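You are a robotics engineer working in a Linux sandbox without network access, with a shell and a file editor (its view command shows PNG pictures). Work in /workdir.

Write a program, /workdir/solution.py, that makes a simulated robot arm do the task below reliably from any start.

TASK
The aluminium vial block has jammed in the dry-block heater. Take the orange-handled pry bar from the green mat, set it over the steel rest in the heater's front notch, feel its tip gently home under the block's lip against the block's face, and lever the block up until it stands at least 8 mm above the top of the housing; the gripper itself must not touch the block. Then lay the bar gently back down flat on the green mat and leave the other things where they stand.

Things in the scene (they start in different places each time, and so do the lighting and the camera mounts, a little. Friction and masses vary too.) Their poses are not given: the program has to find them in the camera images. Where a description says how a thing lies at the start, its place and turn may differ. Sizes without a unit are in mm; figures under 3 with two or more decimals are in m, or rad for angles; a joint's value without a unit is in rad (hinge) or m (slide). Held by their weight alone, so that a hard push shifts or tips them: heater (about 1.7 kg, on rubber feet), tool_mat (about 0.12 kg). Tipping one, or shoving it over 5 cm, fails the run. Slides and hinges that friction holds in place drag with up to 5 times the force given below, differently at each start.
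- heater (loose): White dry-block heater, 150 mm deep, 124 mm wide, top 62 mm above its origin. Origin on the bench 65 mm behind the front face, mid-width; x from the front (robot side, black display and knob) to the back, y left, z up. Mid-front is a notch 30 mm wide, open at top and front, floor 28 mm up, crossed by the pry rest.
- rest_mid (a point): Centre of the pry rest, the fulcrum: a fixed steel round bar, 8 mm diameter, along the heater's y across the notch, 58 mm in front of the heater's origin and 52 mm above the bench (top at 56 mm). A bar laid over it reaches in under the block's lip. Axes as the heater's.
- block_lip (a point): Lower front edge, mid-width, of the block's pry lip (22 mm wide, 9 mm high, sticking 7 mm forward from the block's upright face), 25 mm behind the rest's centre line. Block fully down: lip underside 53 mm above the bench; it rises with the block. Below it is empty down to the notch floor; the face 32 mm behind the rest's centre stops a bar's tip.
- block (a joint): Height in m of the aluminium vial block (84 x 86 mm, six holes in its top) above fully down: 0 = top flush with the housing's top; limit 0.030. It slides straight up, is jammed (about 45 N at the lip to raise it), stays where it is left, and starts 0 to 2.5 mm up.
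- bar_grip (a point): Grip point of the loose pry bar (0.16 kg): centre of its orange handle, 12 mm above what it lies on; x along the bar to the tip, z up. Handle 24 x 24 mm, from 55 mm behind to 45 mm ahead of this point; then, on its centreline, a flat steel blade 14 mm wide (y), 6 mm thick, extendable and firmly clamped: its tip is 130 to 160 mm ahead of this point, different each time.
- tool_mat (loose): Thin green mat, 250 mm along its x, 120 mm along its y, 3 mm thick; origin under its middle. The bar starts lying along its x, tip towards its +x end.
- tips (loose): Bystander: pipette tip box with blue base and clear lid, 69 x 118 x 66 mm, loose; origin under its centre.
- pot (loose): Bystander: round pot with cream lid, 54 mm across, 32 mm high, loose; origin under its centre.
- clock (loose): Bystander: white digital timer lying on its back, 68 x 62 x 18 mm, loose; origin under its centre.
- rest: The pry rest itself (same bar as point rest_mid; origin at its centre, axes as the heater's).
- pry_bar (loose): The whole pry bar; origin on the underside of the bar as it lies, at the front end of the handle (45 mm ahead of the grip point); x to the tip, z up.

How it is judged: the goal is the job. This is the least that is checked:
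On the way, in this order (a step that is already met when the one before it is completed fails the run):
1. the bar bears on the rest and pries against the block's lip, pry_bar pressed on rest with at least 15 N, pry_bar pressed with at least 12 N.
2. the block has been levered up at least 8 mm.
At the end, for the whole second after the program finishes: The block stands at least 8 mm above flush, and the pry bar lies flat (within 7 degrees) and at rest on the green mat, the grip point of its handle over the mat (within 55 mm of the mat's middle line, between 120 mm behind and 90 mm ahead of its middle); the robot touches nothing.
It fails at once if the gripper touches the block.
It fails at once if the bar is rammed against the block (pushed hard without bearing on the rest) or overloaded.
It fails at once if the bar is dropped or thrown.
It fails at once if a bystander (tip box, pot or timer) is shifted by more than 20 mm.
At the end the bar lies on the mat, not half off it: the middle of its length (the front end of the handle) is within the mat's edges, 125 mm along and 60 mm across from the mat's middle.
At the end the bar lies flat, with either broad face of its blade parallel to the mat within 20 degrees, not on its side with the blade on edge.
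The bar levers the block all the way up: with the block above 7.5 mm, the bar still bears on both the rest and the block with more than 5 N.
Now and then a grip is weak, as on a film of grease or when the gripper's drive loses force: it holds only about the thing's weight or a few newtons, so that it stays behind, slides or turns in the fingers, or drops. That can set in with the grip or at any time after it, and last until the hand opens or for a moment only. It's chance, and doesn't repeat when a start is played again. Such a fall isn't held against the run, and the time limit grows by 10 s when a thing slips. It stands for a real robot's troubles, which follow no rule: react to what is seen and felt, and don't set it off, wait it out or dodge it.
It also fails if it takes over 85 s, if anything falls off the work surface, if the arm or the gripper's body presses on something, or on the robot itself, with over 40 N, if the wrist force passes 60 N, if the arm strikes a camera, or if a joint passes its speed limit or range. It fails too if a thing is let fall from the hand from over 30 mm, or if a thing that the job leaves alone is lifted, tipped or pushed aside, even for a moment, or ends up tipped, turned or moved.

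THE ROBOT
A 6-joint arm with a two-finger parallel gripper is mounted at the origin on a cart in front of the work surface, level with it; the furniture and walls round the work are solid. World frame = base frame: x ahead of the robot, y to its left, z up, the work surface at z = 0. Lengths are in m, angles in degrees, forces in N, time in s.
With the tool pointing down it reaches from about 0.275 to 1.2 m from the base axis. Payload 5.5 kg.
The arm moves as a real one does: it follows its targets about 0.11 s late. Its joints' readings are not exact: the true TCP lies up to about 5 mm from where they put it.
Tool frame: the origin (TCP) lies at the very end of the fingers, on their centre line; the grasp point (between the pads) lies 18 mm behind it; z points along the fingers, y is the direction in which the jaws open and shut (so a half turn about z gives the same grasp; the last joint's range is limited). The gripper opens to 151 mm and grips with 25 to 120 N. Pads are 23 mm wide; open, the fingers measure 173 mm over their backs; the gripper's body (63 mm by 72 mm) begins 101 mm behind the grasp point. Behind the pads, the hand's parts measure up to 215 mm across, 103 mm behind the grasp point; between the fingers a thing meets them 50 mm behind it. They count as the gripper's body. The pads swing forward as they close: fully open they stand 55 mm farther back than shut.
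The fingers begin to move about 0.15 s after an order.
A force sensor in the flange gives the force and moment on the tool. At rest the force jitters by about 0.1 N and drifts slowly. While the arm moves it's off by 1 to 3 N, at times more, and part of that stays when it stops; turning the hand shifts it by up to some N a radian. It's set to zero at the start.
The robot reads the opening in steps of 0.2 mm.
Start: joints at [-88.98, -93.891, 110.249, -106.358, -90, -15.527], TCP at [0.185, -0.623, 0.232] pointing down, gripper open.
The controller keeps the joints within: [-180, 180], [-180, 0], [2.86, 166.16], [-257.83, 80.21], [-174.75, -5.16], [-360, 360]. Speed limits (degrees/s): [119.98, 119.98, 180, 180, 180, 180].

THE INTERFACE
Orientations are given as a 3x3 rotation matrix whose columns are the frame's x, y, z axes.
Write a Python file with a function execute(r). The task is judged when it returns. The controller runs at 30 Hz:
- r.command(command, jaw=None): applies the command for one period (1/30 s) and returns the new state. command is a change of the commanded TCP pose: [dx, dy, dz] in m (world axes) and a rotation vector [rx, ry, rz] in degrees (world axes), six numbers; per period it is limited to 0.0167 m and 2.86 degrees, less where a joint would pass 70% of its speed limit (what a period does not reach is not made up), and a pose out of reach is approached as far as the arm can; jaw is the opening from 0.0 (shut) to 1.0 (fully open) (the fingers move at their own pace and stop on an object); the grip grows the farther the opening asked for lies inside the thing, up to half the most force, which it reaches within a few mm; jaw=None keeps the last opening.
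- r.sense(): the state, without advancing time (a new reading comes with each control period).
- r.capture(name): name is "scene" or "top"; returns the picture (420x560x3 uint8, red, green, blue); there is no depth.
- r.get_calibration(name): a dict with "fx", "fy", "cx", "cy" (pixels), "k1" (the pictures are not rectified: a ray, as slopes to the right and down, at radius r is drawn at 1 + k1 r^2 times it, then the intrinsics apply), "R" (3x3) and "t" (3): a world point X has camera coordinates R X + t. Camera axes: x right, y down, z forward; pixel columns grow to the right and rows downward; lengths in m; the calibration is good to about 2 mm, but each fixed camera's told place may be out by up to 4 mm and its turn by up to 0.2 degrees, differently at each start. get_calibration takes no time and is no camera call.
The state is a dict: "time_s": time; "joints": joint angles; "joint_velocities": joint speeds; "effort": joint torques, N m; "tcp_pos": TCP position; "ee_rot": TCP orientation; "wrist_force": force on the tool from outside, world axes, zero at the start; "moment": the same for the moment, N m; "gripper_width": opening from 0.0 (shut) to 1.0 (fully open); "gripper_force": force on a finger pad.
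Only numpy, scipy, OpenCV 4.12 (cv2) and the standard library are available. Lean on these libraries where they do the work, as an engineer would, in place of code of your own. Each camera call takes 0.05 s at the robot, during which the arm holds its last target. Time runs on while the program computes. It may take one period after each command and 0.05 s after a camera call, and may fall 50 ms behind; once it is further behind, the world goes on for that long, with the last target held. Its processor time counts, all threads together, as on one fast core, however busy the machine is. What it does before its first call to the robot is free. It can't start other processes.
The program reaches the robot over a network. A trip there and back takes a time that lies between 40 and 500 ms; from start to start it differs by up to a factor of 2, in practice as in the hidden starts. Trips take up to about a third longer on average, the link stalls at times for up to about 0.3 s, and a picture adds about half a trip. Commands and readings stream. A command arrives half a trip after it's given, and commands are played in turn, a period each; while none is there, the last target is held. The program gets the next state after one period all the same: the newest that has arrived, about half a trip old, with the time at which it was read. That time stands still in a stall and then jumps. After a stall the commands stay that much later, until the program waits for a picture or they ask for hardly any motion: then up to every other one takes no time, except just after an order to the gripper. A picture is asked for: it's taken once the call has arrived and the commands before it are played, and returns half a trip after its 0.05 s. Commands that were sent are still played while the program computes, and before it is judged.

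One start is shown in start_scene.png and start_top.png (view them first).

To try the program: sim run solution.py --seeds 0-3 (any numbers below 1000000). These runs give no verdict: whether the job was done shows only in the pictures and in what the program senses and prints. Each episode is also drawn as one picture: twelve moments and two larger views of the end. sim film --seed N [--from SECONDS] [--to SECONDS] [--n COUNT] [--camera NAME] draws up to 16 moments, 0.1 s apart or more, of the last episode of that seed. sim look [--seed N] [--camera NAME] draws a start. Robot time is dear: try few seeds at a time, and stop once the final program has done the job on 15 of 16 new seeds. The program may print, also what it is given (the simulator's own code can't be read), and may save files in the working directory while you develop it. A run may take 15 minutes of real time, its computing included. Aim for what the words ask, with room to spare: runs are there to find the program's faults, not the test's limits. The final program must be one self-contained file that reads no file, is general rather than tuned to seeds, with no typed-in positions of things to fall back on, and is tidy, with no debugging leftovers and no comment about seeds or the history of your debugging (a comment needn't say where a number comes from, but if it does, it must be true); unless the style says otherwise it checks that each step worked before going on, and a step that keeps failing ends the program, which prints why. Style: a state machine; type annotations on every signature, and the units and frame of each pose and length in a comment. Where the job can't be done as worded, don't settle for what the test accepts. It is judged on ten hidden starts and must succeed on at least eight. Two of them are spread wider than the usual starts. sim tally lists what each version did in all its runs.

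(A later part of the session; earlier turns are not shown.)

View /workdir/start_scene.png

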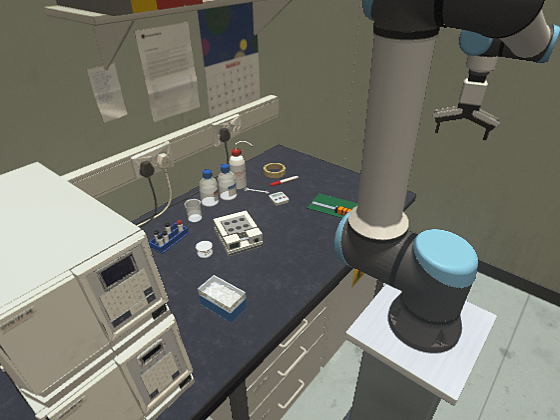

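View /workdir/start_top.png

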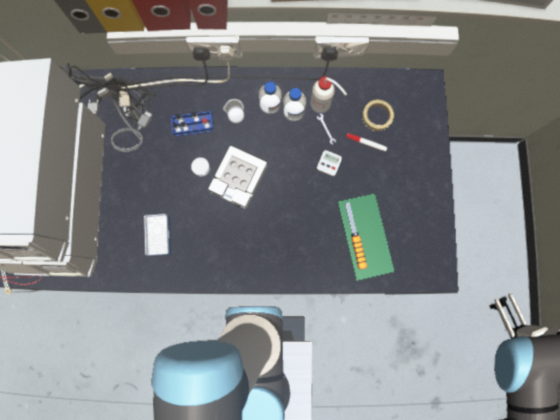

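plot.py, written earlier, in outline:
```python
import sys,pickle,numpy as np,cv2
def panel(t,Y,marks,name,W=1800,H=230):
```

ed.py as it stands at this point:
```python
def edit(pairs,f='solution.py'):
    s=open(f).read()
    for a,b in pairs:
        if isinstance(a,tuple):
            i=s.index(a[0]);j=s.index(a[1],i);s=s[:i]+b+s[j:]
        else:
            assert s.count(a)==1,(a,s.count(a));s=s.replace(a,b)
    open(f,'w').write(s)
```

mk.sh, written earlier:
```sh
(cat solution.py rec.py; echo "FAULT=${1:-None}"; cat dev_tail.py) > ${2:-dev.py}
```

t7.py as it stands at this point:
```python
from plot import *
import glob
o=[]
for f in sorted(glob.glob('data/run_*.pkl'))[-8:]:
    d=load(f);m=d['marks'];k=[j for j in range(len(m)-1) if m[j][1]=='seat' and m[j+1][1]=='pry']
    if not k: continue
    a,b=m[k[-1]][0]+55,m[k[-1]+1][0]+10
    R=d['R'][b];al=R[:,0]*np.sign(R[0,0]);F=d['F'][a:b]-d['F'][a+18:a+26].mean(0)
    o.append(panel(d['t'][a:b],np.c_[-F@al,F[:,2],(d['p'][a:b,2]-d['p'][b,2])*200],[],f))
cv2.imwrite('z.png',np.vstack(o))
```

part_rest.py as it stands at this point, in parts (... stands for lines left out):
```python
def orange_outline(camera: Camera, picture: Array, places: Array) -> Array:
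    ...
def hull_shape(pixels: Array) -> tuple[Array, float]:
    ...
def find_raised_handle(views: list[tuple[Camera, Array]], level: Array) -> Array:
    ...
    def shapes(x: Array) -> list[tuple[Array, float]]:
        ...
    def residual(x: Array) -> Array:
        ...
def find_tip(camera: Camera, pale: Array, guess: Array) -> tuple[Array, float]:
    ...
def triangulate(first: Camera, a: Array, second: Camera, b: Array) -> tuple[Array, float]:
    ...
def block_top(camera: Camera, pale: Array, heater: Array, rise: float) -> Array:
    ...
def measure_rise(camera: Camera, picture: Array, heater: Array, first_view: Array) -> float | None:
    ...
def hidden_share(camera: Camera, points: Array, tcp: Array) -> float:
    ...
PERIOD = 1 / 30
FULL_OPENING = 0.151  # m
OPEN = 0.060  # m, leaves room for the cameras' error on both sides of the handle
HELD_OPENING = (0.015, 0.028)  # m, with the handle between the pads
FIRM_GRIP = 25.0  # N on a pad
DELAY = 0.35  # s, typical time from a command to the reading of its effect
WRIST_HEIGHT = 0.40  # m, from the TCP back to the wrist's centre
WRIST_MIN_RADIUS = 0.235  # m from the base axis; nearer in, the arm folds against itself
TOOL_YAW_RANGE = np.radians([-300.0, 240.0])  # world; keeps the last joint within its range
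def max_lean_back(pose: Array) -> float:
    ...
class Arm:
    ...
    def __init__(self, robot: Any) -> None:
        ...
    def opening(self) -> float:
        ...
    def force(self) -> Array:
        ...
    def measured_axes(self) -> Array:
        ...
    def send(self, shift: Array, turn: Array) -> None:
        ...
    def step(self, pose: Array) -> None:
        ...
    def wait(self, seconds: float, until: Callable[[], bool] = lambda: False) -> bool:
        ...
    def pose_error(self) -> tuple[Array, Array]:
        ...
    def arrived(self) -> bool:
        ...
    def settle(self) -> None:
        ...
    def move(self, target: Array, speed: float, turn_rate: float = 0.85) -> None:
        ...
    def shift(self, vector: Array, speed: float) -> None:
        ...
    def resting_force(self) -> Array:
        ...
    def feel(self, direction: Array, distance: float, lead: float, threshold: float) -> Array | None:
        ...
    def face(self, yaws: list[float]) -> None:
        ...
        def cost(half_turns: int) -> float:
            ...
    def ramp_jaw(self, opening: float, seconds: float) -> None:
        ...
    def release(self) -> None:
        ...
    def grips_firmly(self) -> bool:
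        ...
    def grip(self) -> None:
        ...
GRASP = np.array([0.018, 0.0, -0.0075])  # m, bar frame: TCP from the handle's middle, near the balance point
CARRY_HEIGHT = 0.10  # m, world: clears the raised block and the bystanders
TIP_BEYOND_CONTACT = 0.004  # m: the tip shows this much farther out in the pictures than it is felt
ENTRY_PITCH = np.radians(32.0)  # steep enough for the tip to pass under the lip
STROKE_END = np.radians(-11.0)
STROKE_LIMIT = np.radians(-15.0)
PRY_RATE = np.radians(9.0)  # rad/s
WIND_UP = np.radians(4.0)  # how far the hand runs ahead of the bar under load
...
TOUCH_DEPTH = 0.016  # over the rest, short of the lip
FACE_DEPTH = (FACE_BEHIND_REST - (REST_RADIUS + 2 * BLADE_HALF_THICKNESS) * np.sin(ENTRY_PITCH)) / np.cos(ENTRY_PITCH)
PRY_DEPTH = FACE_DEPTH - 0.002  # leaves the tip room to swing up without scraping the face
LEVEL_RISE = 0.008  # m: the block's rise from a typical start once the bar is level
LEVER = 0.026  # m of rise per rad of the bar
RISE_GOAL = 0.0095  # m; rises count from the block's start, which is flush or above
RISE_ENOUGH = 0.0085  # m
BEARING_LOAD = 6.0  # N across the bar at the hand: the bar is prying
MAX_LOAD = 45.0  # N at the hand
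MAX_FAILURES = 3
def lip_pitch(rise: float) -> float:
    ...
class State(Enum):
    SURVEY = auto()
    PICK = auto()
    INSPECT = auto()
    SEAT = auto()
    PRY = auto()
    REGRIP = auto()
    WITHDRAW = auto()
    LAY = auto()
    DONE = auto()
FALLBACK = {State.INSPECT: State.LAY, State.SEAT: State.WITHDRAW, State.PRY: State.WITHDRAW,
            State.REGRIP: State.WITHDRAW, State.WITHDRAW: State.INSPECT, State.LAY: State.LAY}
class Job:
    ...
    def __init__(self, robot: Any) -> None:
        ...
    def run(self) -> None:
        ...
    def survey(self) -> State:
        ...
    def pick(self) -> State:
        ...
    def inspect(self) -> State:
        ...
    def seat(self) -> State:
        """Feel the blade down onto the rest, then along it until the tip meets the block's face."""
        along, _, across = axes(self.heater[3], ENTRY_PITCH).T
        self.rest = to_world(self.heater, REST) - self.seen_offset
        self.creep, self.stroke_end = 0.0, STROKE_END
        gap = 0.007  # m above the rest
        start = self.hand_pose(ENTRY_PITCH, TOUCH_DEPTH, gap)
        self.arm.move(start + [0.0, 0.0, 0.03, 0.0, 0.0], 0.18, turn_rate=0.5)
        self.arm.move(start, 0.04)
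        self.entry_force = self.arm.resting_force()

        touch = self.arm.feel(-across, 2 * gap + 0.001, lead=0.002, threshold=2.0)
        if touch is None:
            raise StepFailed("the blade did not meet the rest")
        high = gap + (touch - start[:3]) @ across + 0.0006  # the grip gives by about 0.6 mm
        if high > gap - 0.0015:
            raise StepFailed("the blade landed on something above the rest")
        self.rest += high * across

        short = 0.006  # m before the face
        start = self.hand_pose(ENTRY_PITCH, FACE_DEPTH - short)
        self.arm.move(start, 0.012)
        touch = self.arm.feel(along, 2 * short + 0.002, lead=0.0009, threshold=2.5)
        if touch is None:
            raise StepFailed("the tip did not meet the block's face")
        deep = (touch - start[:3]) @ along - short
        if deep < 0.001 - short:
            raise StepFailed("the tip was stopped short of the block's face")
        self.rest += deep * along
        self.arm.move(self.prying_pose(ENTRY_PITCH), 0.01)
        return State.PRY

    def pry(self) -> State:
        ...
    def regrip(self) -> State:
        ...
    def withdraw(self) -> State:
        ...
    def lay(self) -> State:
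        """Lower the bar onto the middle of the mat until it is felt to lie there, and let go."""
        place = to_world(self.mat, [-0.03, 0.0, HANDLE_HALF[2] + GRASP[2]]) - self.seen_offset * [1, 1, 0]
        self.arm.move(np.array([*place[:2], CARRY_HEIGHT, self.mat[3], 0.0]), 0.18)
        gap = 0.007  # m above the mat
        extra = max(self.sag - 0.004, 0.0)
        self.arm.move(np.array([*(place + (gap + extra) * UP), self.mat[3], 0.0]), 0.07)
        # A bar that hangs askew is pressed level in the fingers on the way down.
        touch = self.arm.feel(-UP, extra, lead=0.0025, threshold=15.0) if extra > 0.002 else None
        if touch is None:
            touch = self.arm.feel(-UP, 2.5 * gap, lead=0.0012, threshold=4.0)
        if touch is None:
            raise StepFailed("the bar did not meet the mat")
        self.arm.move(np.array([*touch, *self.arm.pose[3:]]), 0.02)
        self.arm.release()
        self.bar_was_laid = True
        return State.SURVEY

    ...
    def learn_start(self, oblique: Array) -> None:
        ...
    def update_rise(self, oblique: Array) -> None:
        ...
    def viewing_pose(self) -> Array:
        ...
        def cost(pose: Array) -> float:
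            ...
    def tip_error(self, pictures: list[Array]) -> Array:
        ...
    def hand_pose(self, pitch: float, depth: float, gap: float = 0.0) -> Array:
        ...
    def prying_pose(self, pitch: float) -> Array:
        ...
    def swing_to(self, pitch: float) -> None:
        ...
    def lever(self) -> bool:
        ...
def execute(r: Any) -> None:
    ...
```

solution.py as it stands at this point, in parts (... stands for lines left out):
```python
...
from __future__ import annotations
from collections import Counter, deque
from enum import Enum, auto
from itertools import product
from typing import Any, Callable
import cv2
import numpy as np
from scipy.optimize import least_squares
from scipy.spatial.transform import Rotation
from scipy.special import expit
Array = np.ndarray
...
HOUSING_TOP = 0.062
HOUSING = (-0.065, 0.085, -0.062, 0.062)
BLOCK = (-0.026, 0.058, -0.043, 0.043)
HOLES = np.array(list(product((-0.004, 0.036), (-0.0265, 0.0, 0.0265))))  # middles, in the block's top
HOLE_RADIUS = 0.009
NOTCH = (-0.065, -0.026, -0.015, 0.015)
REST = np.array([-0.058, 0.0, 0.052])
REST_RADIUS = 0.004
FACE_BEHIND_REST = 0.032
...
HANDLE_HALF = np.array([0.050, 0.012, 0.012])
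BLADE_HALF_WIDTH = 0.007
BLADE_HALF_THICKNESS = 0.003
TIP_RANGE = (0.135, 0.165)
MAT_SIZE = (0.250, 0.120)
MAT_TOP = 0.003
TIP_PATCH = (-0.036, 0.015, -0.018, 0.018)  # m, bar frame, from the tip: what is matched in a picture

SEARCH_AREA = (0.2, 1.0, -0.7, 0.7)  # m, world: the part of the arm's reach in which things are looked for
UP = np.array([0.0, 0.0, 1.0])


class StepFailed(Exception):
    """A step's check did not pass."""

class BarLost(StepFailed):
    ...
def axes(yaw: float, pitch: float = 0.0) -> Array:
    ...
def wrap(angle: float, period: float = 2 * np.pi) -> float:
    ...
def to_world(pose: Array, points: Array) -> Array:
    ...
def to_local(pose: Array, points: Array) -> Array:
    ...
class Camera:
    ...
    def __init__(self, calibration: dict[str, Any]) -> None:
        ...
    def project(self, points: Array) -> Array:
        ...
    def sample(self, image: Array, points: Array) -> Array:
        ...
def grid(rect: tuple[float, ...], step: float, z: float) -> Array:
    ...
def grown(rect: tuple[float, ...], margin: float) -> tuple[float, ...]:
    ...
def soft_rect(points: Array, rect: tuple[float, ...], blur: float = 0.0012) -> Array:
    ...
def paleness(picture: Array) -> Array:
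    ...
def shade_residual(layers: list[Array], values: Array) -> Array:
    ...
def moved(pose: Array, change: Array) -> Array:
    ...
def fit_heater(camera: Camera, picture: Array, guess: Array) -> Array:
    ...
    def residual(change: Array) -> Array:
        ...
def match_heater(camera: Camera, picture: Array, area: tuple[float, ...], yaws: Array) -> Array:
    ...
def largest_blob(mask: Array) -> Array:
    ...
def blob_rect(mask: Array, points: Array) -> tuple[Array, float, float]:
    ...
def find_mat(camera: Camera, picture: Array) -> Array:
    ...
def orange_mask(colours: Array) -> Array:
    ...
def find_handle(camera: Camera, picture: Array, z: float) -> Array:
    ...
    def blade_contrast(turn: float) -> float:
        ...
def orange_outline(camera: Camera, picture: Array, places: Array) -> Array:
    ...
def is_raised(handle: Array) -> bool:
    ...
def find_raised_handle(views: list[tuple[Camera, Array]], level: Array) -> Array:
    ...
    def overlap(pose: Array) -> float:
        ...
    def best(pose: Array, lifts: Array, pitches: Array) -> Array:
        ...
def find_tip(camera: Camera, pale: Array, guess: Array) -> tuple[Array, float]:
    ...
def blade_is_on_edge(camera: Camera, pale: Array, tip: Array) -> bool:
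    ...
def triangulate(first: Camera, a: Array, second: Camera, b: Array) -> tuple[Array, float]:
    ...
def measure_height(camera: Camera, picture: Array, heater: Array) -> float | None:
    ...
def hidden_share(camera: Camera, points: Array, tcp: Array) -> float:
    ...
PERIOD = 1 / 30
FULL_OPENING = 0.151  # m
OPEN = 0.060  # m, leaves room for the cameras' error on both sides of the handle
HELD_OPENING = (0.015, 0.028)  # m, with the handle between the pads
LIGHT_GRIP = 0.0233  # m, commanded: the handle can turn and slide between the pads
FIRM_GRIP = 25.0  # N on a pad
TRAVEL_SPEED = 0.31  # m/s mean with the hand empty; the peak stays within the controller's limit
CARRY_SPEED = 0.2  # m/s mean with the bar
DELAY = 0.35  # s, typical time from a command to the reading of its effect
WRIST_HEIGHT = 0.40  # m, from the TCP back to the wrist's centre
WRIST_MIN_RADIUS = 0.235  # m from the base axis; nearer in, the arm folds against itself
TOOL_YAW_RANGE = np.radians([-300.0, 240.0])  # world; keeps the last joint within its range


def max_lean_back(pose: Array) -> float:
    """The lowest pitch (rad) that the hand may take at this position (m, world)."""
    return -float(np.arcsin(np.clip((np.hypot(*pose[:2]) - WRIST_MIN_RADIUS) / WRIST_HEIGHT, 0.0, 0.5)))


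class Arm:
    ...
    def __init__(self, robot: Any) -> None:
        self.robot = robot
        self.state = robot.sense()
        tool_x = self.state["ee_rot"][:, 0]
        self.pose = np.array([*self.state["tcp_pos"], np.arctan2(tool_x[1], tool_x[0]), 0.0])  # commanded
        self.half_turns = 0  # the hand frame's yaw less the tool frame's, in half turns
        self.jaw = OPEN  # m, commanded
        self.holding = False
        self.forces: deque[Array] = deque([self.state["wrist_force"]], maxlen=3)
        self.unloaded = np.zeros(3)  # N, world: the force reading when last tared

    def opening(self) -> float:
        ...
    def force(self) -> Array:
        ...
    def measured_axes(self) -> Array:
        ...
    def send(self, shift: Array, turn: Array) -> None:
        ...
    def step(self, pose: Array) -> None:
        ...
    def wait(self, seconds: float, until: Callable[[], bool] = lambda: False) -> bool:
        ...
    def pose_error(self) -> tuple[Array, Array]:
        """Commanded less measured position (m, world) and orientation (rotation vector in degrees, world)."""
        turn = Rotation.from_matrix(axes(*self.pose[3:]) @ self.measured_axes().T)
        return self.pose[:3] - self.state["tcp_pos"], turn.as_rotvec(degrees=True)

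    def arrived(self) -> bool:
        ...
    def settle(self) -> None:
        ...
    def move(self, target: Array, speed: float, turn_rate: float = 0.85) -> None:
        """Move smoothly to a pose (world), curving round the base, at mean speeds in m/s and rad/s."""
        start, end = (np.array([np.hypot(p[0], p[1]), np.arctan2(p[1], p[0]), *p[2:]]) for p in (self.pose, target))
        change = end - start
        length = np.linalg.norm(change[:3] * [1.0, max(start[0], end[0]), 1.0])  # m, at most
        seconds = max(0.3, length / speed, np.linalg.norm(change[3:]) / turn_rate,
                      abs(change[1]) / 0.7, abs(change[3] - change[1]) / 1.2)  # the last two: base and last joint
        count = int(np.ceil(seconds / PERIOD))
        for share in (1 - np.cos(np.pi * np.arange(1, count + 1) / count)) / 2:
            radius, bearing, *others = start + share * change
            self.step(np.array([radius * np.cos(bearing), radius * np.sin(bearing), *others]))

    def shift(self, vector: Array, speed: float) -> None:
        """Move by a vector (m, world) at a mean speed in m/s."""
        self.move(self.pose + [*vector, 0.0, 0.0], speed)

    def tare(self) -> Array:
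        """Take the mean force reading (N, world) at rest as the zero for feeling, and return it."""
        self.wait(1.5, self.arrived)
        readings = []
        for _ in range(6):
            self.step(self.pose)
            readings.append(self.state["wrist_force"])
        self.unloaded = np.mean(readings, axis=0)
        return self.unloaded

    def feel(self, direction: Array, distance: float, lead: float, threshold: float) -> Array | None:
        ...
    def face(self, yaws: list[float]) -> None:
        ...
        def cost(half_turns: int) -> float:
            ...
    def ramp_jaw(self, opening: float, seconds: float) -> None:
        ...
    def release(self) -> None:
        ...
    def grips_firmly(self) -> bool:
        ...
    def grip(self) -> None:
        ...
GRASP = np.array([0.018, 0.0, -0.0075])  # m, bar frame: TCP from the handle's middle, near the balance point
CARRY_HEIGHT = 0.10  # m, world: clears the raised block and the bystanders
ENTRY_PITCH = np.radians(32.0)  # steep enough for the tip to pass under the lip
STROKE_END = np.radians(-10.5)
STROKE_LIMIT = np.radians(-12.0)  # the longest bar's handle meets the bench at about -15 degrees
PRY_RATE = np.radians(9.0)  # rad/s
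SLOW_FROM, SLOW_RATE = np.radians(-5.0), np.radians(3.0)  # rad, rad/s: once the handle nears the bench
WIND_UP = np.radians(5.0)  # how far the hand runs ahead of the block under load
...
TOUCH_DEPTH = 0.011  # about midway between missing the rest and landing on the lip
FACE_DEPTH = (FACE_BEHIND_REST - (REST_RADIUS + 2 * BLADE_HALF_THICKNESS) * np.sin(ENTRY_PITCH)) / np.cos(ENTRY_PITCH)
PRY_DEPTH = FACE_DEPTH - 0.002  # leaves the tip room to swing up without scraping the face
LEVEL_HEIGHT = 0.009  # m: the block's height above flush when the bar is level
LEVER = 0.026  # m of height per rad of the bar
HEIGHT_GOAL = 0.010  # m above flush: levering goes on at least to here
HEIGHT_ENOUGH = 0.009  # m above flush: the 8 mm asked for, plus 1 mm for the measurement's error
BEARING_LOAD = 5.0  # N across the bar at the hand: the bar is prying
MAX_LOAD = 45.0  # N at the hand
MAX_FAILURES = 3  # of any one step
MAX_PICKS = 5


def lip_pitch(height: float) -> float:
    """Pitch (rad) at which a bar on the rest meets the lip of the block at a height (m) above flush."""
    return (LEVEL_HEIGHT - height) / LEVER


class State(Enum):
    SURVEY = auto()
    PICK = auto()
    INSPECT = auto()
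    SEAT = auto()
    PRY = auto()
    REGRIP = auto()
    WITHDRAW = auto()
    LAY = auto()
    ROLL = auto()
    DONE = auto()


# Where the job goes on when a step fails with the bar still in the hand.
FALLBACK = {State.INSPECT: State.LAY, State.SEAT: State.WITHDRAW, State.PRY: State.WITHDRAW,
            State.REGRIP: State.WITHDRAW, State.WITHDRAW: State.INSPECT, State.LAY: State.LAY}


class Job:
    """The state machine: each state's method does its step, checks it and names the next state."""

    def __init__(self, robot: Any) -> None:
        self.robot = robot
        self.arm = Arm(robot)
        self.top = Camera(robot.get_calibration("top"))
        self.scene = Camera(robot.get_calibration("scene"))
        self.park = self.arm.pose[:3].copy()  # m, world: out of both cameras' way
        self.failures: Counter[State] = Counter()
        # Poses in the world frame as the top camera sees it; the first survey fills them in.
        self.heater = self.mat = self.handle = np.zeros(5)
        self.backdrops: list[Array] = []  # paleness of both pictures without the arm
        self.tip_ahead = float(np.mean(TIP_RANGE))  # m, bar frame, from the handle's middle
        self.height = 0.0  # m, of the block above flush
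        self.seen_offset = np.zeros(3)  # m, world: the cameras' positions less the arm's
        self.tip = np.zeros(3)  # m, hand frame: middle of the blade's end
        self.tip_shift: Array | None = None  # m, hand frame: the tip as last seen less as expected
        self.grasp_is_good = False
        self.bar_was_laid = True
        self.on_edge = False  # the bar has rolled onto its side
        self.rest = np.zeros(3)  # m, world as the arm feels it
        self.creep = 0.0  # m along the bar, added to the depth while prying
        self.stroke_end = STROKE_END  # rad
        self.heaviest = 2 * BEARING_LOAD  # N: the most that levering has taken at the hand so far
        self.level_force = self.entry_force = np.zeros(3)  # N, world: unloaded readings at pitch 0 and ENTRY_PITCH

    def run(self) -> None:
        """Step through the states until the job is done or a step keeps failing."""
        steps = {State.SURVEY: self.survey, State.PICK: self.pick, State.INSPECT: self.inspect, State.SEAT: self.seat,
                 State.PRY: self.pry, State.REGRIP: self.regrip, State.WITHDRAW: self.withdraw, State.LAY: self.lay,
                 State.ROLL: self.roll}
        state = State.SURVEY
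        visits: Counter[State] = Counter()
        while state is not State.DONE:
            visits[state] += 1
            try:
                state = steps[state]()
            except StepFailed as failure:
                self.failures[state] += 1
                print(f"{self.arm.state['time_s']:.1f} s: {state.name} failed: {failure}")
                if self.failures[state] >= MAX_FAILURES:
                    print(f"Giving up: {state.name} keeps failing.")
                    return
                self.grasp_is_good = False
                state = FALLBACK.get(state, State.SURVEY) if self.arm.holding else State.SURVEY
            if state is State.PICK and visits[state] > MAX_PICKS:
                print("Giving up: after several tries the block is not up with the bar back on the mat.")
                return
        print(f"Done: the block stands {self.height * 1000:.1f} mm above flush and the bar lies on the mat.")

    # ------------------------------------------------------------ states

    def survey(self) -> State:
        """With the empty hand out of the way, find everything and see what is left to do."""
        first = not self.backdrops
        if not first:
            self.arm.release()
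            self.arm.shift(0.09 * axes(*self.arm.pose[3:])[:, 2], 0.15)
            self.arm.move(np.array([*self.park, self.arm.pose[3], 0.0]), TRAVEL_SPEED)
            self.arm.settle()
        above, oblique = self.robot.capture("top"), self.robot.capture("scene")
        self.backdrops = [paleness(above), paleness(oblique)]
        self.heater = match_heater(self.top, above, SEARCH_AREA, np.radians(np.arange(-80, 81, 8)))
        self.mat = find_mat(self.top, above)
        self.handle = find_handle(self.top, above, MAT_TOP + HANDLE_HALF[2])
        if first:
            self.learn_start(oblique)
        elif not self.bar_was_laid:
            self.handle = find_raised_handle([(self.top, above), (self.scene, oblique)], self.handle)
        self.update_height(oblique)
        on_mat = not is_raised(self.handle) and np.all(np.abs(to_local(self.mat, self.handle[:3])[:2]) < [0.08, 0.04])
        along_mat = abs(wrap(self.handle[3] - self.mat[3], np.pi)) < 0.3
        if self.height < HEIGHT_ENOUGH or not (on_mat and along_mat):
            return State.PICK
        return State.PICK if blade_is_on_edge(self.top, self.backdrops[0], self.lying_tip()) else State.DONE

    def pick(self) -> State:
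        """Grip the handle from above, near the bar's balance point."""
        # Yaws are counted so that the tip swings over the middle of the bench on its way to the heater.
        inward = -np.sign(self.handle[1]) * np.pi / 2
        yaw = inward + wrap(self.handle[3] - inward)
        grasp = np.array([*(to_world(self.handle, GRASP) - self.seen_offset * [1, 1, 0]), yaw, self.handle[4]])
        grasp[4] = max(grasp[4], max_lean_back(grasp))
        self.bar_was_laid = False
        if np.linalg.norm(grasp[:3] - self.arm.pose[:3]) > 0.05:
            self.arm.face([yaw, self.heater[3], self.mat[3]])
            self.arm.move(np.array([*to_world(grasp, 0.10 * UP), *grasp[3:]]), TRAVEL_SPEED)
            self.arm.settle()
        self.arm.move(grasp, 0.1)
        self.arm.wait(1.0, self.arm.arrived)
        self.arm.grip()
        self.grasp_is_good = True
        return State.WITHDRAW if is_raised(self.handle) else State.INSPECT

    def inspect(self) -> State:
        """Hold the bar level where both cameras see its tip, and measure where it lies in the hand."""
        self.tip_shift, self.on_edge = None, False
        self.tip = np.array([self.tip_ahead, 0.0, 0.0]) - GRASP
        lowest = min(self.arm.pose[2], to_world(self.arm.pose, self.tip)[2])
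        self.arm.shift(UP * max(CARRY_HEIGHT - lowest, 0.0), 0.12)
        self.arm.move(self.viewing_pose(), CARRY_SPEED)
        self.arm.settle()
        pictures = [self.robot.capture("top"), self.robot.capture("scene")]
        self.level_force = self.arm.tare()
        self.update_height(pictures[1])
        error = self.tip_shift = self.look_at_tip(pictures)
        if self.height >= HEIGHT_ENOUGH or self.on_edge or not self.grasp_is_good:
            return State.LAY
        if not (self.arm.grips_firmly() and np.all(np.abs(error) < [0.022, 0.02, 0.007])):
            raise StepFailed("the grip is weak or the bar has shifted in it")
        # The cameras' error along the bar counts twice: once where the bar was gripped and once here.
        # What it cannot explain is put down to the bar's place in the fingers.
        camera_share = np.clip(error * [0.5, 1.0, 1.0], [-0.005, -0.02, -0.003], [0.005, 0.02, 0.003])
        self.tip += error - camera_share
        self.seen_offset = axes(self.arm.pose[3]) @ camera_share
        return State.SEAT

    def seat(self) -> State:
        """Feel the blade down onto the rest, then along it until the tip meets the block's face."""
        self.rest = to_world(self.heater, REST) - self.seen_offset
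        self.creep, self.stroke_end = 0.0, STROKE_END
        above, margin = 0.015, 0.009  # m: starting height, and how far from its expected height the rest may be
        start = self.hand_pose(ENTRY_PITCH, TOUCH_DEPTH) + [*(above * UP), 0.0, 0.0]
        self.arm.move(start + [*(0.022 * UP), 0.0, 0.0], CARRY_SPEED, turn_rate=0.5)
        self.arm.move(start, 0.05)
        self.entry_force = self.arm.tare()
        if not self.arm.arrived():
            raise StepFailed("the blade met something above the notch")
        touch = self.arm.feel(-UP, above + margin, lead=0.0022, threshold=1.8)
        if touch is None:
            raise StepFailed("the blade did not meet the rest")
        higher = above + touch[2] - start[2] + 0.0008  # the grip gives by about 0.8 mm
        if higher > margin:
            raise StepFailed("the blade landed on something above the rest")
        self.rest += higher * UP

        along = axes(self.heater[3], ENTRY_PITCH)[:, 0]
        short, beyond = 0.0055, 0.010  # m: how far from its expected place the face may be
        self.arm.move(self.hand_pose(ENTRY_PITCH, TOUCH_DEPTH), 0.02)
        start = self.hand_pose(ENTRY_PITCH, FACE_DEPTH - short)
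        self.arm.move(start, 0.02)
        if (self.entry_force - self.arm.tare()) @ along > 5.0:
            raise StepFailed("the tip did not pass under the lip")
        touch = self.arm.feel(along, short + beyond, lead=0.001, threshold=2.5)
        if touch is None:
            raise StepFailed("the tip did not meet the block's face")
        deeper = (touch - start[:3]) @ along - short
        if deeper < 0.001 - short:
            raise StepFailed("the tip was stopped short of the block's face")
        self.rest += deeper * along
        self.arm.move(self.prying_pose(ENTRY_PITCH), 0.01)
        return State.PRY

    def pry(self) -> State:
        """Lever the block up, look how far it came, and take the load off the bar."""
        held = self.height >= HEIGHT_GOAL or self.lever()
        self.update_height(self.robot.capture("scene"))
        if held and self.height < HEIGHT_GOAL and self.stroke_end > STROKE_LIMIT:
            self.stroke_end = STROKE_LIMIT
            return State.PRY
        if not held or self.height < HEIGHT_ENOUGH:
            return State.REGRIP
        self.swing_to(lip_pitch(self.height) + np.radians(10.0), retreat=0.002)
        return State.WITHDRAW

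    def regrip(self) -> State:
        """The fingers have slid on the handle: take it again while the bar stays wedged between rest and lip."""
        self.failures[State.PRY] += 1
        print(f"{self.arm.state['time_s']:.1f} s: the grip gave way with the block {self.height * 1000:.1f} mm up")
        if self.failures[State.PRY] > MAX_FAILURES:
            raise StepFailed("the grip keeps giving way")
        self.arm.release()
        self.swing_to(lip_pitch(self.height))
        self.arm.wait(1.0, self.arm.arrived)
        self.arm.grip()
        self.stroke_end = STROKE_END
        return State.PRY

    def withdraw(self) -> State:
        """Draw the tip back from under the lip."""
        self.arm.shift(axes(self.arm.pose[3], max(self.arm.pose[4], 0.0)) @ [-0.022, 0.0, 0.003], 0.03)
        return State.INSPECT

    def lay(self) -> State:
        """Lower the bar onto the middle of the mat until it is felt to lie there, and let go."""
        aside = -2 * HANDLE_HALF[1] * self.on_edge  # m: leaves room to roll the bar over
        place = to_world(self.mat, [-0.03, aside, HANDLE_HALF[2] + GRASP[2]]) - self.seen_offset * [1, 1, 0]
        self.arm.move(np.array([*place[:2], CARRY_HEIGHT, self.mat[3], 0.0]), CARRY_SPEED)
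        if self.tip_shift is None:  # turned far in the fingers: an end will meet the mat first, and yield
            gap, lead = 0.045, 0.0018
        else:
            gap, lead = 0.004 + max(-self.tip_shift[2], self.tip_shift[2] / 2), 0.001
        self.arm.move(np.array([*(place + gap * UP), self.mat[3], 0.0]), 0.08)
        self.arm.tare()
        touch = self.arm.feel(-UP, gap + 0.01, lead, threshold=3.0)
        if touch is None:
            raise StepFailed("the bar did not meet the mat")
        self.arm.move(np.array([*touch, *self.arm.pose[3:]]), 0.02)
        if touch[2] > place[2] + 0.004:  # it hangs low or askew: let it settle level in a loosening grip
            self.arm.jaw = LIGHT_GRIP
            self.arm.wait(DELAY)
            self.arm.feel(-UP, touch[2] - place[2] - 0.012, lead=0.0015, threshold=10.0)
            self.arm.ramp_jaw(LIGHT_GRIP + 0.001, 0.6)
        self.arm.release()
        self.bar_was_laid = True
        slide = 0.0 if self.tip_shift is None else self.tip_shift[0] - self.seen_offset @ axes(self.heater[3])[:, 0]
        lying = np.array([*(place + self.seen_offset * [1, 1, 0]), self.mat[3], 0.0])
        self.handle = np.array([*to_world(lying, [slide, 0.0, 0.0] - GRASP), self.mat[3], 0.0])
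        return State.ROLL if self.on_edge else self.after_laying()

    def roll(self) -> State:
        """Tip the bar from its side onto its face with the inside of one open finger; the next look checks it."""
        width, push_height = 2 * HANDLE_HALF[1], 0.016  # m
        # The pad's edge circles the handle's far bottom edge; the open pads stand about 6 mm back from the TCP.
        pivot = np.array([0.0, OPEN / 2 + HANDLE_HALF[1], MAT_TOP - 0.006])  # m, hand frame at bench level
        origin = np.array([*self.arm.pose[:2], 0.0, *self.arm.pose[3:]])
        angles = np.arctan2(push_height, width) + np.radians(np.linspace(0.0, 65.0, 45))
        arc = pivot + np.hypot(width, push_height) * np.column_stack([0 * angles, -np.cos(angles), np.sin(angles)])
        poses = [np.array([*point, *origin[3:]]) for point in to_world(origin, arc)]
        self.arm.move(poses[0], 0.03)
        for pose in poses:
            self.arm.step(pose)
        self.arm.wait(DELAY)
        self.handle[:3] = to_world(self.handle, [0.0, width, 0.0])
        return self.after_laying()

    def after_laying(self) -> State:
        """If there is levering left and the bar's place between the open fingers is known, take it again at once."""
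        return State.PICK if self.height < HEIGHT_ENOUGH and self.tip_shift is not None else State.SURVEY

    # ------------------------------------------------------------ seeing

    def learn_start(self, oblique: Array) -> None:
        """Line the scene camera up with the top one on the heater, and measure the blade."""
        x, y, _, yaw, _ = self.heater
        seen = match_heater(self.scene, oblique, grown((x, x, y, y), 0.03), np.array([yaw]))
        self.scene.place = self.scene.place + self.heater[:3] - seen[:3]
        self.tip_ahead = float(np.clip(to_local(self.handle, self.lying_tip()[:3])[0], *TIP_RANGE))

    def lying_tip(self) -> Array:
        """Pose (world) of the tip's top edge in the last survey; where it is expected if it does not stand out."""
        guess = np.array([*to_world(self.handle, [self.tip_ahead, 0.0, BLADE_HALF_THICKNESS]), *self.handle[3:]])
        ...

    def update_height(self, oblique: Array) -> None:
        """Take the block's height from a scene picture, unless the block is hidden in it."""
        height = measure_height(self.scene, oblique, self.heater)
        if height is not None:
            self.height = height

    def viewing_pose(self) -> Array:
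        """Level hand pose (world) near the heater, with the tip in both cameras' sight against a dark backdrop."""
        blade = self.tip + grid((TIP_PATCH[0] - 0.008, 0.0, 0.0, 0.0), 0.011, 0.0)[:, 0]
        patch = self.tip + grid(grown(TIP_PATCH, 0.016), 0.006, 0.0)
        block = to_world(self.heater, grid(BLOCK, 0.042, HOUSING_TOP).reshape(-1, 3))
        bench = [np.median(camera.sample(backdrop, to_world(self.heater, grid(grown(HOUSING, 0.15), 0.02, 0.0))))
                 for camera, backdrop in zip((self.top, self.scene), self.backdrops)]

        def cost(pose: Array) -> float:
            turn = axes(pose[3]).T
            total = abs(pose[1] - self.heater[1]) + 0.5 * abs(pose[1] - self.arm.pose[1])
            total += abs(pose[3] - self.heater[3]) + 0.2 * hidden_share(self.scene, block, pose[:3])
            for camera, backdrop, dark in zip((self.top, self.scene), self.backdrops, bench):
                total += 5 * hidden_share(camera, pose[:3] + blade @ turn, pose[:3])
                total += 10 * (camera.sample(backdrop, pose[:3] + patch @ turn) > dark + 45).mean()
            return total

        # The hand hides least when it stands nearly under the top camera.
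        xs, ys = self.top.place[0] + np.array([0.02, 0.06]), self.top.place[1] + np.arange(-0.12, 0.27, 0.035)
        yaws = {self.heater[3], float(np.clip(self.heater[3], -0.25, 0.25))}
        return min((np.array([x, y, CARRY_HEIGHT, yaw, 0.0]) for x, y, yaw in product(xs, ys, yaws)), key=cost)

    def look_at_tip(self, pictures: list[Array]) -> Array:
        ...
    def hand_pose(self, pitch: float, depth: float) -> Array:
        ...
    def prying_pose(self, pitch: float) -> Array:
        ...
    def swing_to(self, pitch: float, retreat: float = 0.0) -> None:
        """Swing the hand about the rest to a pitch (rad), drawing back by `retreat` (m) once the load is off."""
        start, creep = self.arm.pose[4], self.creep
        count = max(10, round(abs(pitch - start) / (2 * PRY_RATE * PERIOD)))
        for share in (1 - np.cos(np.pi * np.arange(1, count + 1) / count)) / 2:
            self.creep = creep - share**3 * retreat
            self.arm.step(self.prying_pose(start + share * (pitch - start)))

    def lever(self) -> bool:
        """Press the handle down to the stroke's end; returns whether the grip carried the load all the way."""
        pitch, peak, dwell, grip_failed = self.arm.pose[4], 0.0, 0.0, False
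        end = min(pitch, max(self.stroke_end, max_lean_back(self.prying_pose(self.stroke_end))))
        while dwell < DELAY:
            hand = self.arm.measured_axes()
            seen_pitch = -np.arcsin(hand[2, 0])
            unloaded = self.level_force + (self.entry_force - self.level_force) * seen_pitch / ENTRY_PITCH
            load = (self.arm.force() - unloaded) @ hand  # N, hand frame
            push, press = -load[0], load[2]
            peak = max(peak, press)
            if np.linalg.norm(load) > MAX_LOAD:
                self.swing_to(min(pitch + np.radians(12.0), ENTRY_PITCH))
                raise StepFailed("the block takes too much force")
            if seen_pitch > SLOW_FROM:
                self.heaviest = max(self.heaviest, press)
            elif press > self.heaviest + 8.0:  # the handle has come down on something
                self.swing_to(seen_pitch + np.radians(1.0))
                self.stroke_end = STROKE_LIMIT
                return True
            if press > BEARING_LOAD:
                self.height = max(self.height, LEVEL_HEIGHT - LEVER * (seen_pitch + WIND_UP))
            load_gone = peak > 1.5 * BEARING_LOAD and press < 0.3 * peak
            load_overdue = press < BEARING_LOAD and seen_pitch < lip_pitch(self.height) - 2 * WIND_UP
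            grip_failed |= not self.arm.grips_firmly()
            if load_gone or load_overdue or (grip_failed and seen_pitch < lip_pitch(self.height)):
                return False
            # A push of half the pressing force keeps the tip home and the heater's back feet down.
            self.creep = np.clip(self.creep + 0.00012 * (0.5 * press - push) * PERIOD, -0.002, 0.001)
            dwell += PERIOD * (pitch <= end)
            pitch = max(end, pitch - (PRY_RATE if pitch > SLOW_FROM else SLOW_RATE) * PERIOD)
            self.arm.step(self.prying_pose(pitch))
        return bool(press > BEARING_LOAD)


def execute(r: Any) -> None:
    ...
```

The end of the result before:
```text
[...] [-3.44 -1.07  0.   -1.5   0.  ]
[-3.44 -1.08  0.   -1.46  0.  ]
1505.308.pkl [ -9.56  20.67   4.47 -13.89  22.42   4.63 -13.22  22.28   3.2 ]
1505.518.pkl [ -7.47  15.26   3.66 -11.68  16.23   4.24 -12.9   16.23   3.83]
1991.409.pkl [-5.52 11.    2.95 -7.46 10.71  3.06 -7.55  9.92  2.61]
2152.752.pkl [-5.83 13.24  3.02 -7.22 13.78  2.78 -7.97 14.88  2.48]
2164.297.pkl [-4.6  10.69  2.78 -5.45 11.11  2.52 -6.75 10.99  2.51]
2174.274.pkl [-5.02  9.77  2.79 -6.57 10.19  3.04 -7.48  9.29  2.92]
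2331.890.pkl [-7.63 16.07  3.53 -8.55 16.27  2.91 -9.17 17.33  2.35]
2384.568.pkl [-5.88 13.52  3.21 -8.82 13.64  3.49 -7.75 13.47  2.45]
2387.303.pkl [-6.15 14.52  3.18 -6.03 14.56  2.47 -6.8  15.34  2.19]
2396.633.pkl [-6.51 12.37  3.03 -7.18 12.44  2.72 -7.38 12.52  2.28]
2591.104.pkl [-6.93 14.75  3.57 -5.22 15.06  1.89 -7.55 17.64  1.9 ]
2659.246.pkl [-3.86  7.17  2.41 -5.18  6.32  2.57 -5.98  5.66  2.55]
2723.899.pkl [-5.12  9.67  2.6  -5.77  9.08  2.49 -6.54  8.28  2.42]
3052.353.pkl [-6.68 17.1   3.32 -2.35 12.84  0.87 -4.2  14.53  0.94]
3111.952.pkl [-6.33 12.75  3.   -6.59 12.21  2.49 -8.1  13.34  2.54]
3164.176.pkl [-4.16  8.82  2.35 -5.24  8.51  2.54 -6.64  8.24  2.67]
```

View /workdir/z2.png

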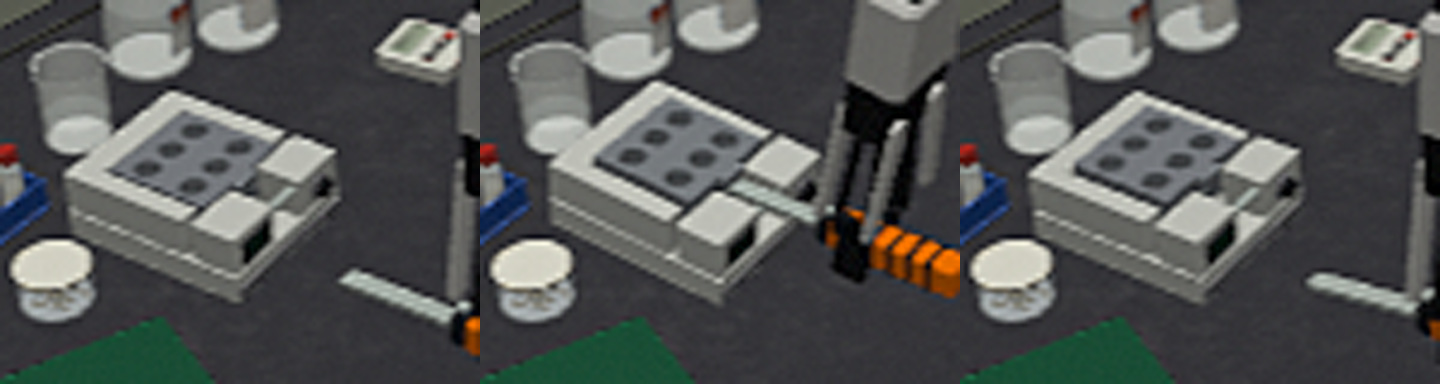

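```bash
cd /workdir; cat > t10.py <<'E'
from plot import *
from solution import *
import glob
np.set_printoptions(precision=1,suppress=True,linewidth=200)
for f in sorted(glob.glob('data/run_*.pkl')):
    d=load(f);t=Camera(d['cal']['top']);h=match_heater(t,d['pics'][0][2],SEARCH_AREA,np.radians(np.arange(-80,81,8)))
    print(f[-12:],*[('i' if p[3]['tcp_pos'][2]<.2 else 's')+str(1000*(fit_heater(t,p[2],h)-h)[[0,1,3]]) for p in d['pics'][1:] if p[0]=='top'])
E
python3 t10.py
python3 - <<'E'
from ed import edit
edit([
("        self.jaw = OPEN  # m, commanded\n","        self.lean = 0.0  # rad: commanded roll of the hand about its x axis, on top of the pose\n        self.jaw = OPEN  # m, commanded\n"),
("        turn = Rotation.from_matrix(axes(*self.pose[3:]) @ self.measured_axes().T)\n","        turn = Rotation.from_euler(\"ZYX\", [*self.pose[3:], self.lean]) * Rotation.from_matrix(self.measured_axes().T)\n"),
("    def tare(self)",'''    def lean_to(self, lean: float) -> None:
        """Roll the hand about its x axis to an angle (rad); positive leans the wrist to the hand's right."""
        start = self.lean
        for share in ease(abs(lean - start) / 0.6):
            before, self.lean = self.lean, start + share * (lean - start)
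            self.send(np.zeros(3), np.degrees(self.lean - before) * axes(*self.pose[3:])[:, 0])

    def tare(self)'''),
("def max_lean_back",'''def ease(seconds: float) -> Array:
    """Shares of a smooth move, one per period, ending at 1; the move takes 0.3 s at least."""
    count = int(np.ceil(max(seconds, 0.3) / PERIOD))
    return (1 - np.cos(np.pi * np.arange(1, count + 1) / count)) / 2


def max_lean_back'''),
("max(0.3, length / speed","max(length / speed"),
("        count = int(np.ceil(seconds / PERIOD))\n        for share in (1 - np.cos(np.pi * np.arange(1, count + 1) / count)) / 2:\n","        for share in ease(seconds):\n"),
("        count = max(10, round(abs(pitch - start) / (2 * PRY_RATE * PERIOD)))\n        for share in (1 - np.cos(np.pi * np.arange(1, count + 1) / count)) / 2:\n","        for share in ease(abs(pitch - start) / (2 * PRY_RATE)):\n"),
("aside = -2 * HANDLE_HALF[1] * self.on_edge","aside = 2 * HANDLE_HALF[1] * self.on_edge"),
(("    def roll(self)","    def after_laying"),'''    def roll(self) -> State:
        """Turn the bar from its side onto its face: lean it past its tipping point and draw the fingers away.

        The next look at the blade checks the result.
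        """
        right = -axes(self.mat[3])[:, 1]
        room = to_world(self.arm.pose * [1, 1, 0, 1, 1], grid((-0.05, 0.05, -0.19, -0.09), 0.005, 0.03))
        if (self.top.sample(self.backdrops[0], room) > self.bench_shades()[0] + PALE).mean() > 0.1:
            raise StepFailed("the bar lies on its side, and there is no room beside the mat to turn it over")
        self.arm.move(np.array([*self.arm.pose[:2], MAT_TOP + 0.015, *self.arm.pose[3:]]), 0.03)  # a shallow grip
        self.arm.grip()
        self.arm.shift(0.012 * UP, 0.03)
        self.arm.lean_to(np.radians(57.0))
        self.arm.tare()
        touch = self.arm.feel(-UP, 0.02, lead=0.0015, threshold=2.5)
        if touch is None:
            raise StepFailed("the bar's edge did not meet the mat")
        self.arm.move(np.array([*(touch + 0.004 * UP), *self.arm.pose[3:]]), 0.02)  # the lower finger opens downward
        self.arm.holding, self.arm.jaw = False, HELD_OPENING[1]
        self.arm.wait(DELAY)
        self.arm.shift(0.035 * right, 0.04)
        self.arm.shift(0.03 * UP, 0.08)
        self.arm.lean_to(0.0)
        self.bar_was_laid = True
        return State.SURVEY

'''),
(("        return State.ROLL if self.on_edge else self.after_laying()","\n    def roll"),'''        return State.PICK
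'''),
(("    def after_laying","    # ------------------------------------------------------------ seeing"),""),
("        slide = 0.0 if self.tip_shift is None else self.tip_shift[0]","""        if self.on_edge:
            return State.ROLL
        if self.height >= HEIGHT_ENOUGH or self.tip_shift is None:
            return State.SURVEY
        # The bar lies between the open fingers, so it can be taken again without another survey.
        slide = self.tip_shift[0]"""),
("        self.bar_was_laid = True\n        return State.SURVEY\n\n    # ---","        return State.SURVEY\n\n    # ---"),
("            self.arm.release()\n            self.arm.shift(0.09 * axes(*self.arm.pose[3:])[:, 2], 0.15)\n","""            if self.arm.lean:
                self.arm.shift(0.03 * UP, 0.08)
                self.arm.lean_to(0.0)
            self.arm.release()
            self.arm.shift(0.09 * axes(*self.arm.pose[3:])[:, 2], 0.15)
"""),
("        self.arm.shift(0.03 * UP, 0.08)\n        self.arm.lean_to(0.0)\n        return State.SURVEY","        return State.SURVEY"),
("State.WITHDRAW: State.INSPECT, State.LAY: State.LAY}","State.WITHDRAW: State.INSPECT, State.LAY: State.LAY}"),
(("        bench = [np.median","\n        def cost(pose"),"        bench = self.bench_shades()\n"),
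("> dark + 45)","> dark + PALE)"),
("SEARCH_AREA = ","PALE = 45  # grey levels above the bench at which something stands out\nSEARCH_AREA = "),
("    def viewing_pose",'''    def bench_shades(self) -> list[float]:
        """Paleness of the bare bench in the top and the scene picture."""
        around = to_world(self.heater, grid(grown(HOUSING, 0.15), 0.02, 0.0))
        return [float(np.median(camera.sample(backdrop, around)))
                for camera, backdrop in zip((self.top, self.scene), self.backdrops)]

    def viewing_pose'''),
# seating window and attribution
("        above, margin = 0.015, 0.009  # m: starting height, and how far from its expected height the rest may be\n","        along, _, across = axes(self.heater[3], ENTRY_PITCH).T\n        above, below = 0.015, 0.014  # m: the search runs between these, about the rest's expected height\n"),
("above + margin, lead","above + below, lead"),
("if higher > margin:","if higher > 0.009:  # the housing's top would be met at 0.012"),
("        self.rest += higher * UP\n\n        along = axes(self.heater[3], ENTRY_PITCH)[:, 0]\n","        self.rest += higher * across[2] * across\n\n"),
("        self.arm.move(self.hand_pose(ENTRY_PITCH, TOUCH_DEPTH), 0.02)\n","        self.arm.move(np.array([*(touch + 0.0008 * UP), *start[3:]]), 0.02)\n"),
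# push
(("            # A push of half","            dwell +="),'''            if press > BEARING_LOAD / 2:
                # Pressing alone would tip the heater forward; pushing towards its back holds its rear feet down.
                self.creep = np.clip(self.creep + 0.0002 * (PUSH_SHARE * down - push) * PERIOD, -0.002, 0.0025)
'''),
("            load = (self.arm.force() - unloaded) @ hand  # N, hand frame\n            push, press = -load[0], load[2]\n","            load = self.arm.force() - unloaded  # N, world\n            press, down, push = load @ hand[:, 2], load[2], -load @ axes(self.heater[3])[:, 0]\n"),
("MAX_LOAD = ","PUSH_SHARE = 0.75  # level push on the heater per N of downward force while prying\nMAX_LOAD = "),
("        self.swing_to(lip_pitch(self.height) + np.radians(10.0), retreat=0.002)\n","        self.swing_to(lip_pitch(self.height) + np.radians(10.0), retreat=0.002)\n        self.grasp_is_good = False  # any further levering starts from a fresh grip\n"),
])
E
sh mk.sh None rt.py; cat >> rt.py <<'E'
def execute(r):
    r=Faulty(r); r.seen=Counter()
    try:
        j=Job(r); j.survey(); j.pick(); j.inspect(); j.on_edge=True; j.lay(); j.roll(); j.survey()
        print('edge now',blade_is_on_edge(j.top,j.backdrops[0],j.lying_tip()))
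        j.pick(); j.inspect(); j.on_edge=True; j.lay(); j.roll(); j.survey()
        print('edge now',blade_is_on_edge(j.top,j.backdrops[0],j.lying_tip()))
    finally: r.save()
E
sim run rt.py --seeds 16-16
```

```text
1505.308.pkl i[0.1 0.1 0.2] i[-0.   0.  -0.1] i[-0.   0.1  0. ]
1505.518.pkl i[ 0.  0. -0.] i[-0.2  0.  -0.5] i[-0.1 -0.  -0.1]
1991.409.pkl i[ 0.1  0.  -0.2] i[0.3 0.2 0.5] s[0.3 0.2 0.4]
2029.197.pkl i[ 0.1  0.1 -0.2] i[ 1.9 -0.4 -1.8] s[ 1.9 -0.4 -1.8]
2029.901.pkl i[ 0.1 -0.1 -0. ] i[ 3.8 -2.9 -1.9] s[ 3.8 -2.9 -1.9] i[ 3.8 -2.9 -2. ] i[ 6.8 -5.2 -3.9]
2035.609.pkl i[ 0.   0.  -0.1] i[ 2.3 -0.2 -2. ]
2152.752.pkl i[ 0.1  0.1 -0.2]
2164.297.pkl i[ 0.1 -0.1  0.2] i[ 0.  -0.1  0.1] s[ 0.  -0.1  0.1]
2174.274.pkl i[ 0.  -0.  -0.1] i[-0.1 -0.  -0.3] s[-0.1 -0.  -0.3]
2331.890.pkl i[ 0.1  0.1 -0.1] i[-0.1  0.  -0.3] s[-0.1  0.  -0.6]
2384.568.pkl i[ 0.   0.  -0.2] i[-0.1 -0.  -0.3] s[-0.1 -0.  -0.3]
2387.303.pkl i[0.2 0.  0.1] i[ 0.1 -0.  -0.1] s[ 0.  -0.   0.1]
2396.633.pkl i[0.1 0.  0.2] i[0.1 0.  0.1] i[ 0.  -0.1  0.2] s[ 0.  -0.1  0.1]
2515.699.pkl s[ 0.   0.  -0.4] i[ 0.   0.  -0.3] i[ 0.   0.  -0.2] i[ 0.   0.  -0.3]
2591.104.pkl i[ 0.  -0.   0.1] i[-1.3  0.2 -0.5] i[-1.3  0.2 -0.4] i[-1.2  0.2 -0.4] s[-1.2  0.2 -0.4]
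2659.246.pkl i[ 0.   0.1 -0.2] i[ 0.   0.1 -0.2] i[ 0.   0.  -0.2] i[-0.8  0.4 -0.6] s[-0.8  0.3 -0.6]
2723.899.pkl i[0.1 0.  0.1] s[0.  0.  0.5] i[ 1.7  0.4 -0.3] s[ 1.7  0.4 -0.1]
2977.478.pkl s[ 0.   0.  -0.4] i[ 0.   0.  -0.4]
3052.353.pkl i[-0.  -0.1  0.2] i[-3.2 -0.9 -1.5] i[-3.2 -0.9 -1.6] i[-3.2 -0.9 -1.4] i[-3.2 -0.9 -1.6] i[-3.2 -0.9 -1.5]
3111.952.pkl i[ 0.  -0.  -0.2] s[-0.  -0.1  0.4] i[-0.  -0.  -0.1] i[-0.  -0.1 -0.2] i[-0.1 -0.  -0.3] s[-0.1 -0.  -0.2]
3164.176.pkl i[0.1 0.  0.2] i[-0.1  0.1  0.4] s[-0.1  0.1  0.3] i[-0.1  0.1  0.5] s[-0.1  0.1  0.6]
seed 16: ran (57.98 s, 0.83 s of it while the program computed)
  peaks (forces smoothed over 0.04 s; joint_speed as a share of its limit): {'wrist_N': 18.29, 'joint_speed': 0.42}
  printed:
    0.0 survey
       height 0.0008000000000000001
        [ 0.6345 -0.0786  0.     -0.0153  0.    ] [ 0.4645 -0.2727  0.003  -0.0788  0.    ] [ 0.4365 -0.2837  0.015   2.5449  0.    ]
    0.8 pick
    5.2 inspect
       height 0.0008000000000000001
       tip err [-7.3604  1.3895 -1.2232] at [ 0.3571 -0.1691  0.1    -0.0153  0.    ] L 0.15300000000000005 edge False
    10.3 lay
    15.3 roll
    23.5 survey
       height 0.0008000000000000001
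        [ 0.6345 -0.0786  0.     -0.0153  0.    ] [ 0.4653 -0.2733  0.003  -0.0768  0.    ] [ 0.4204 -0.2297  0.015  -0.0819  0.    ]
    edge now False
    29.6 pick
    34.1 inspect
       height 0.0008000000000000001
       tip err [-5.859   0.6388 -1.2234] at [ 0.3571 -0.1691  0.1    -0.0153  0.    ] L 0.15300000000000005 edge False
    36.7 lay
    42.1 roll
    50.5 survey
       height 0.0013000000000000002
        [ 0.6345 -0.0786  0.     -0.0153  0.    ] [ 0.4659 -0.2747  0.003  -0.0768  0.    ] [ 0.4216 -0.2293  0.015  -0.0803  0.    ]
    edge now False
    /workdir/data/run_1799223373.411.pkl
seed 16 drawn, picture: /workdir/pics/film_26_16.png
1 run
```

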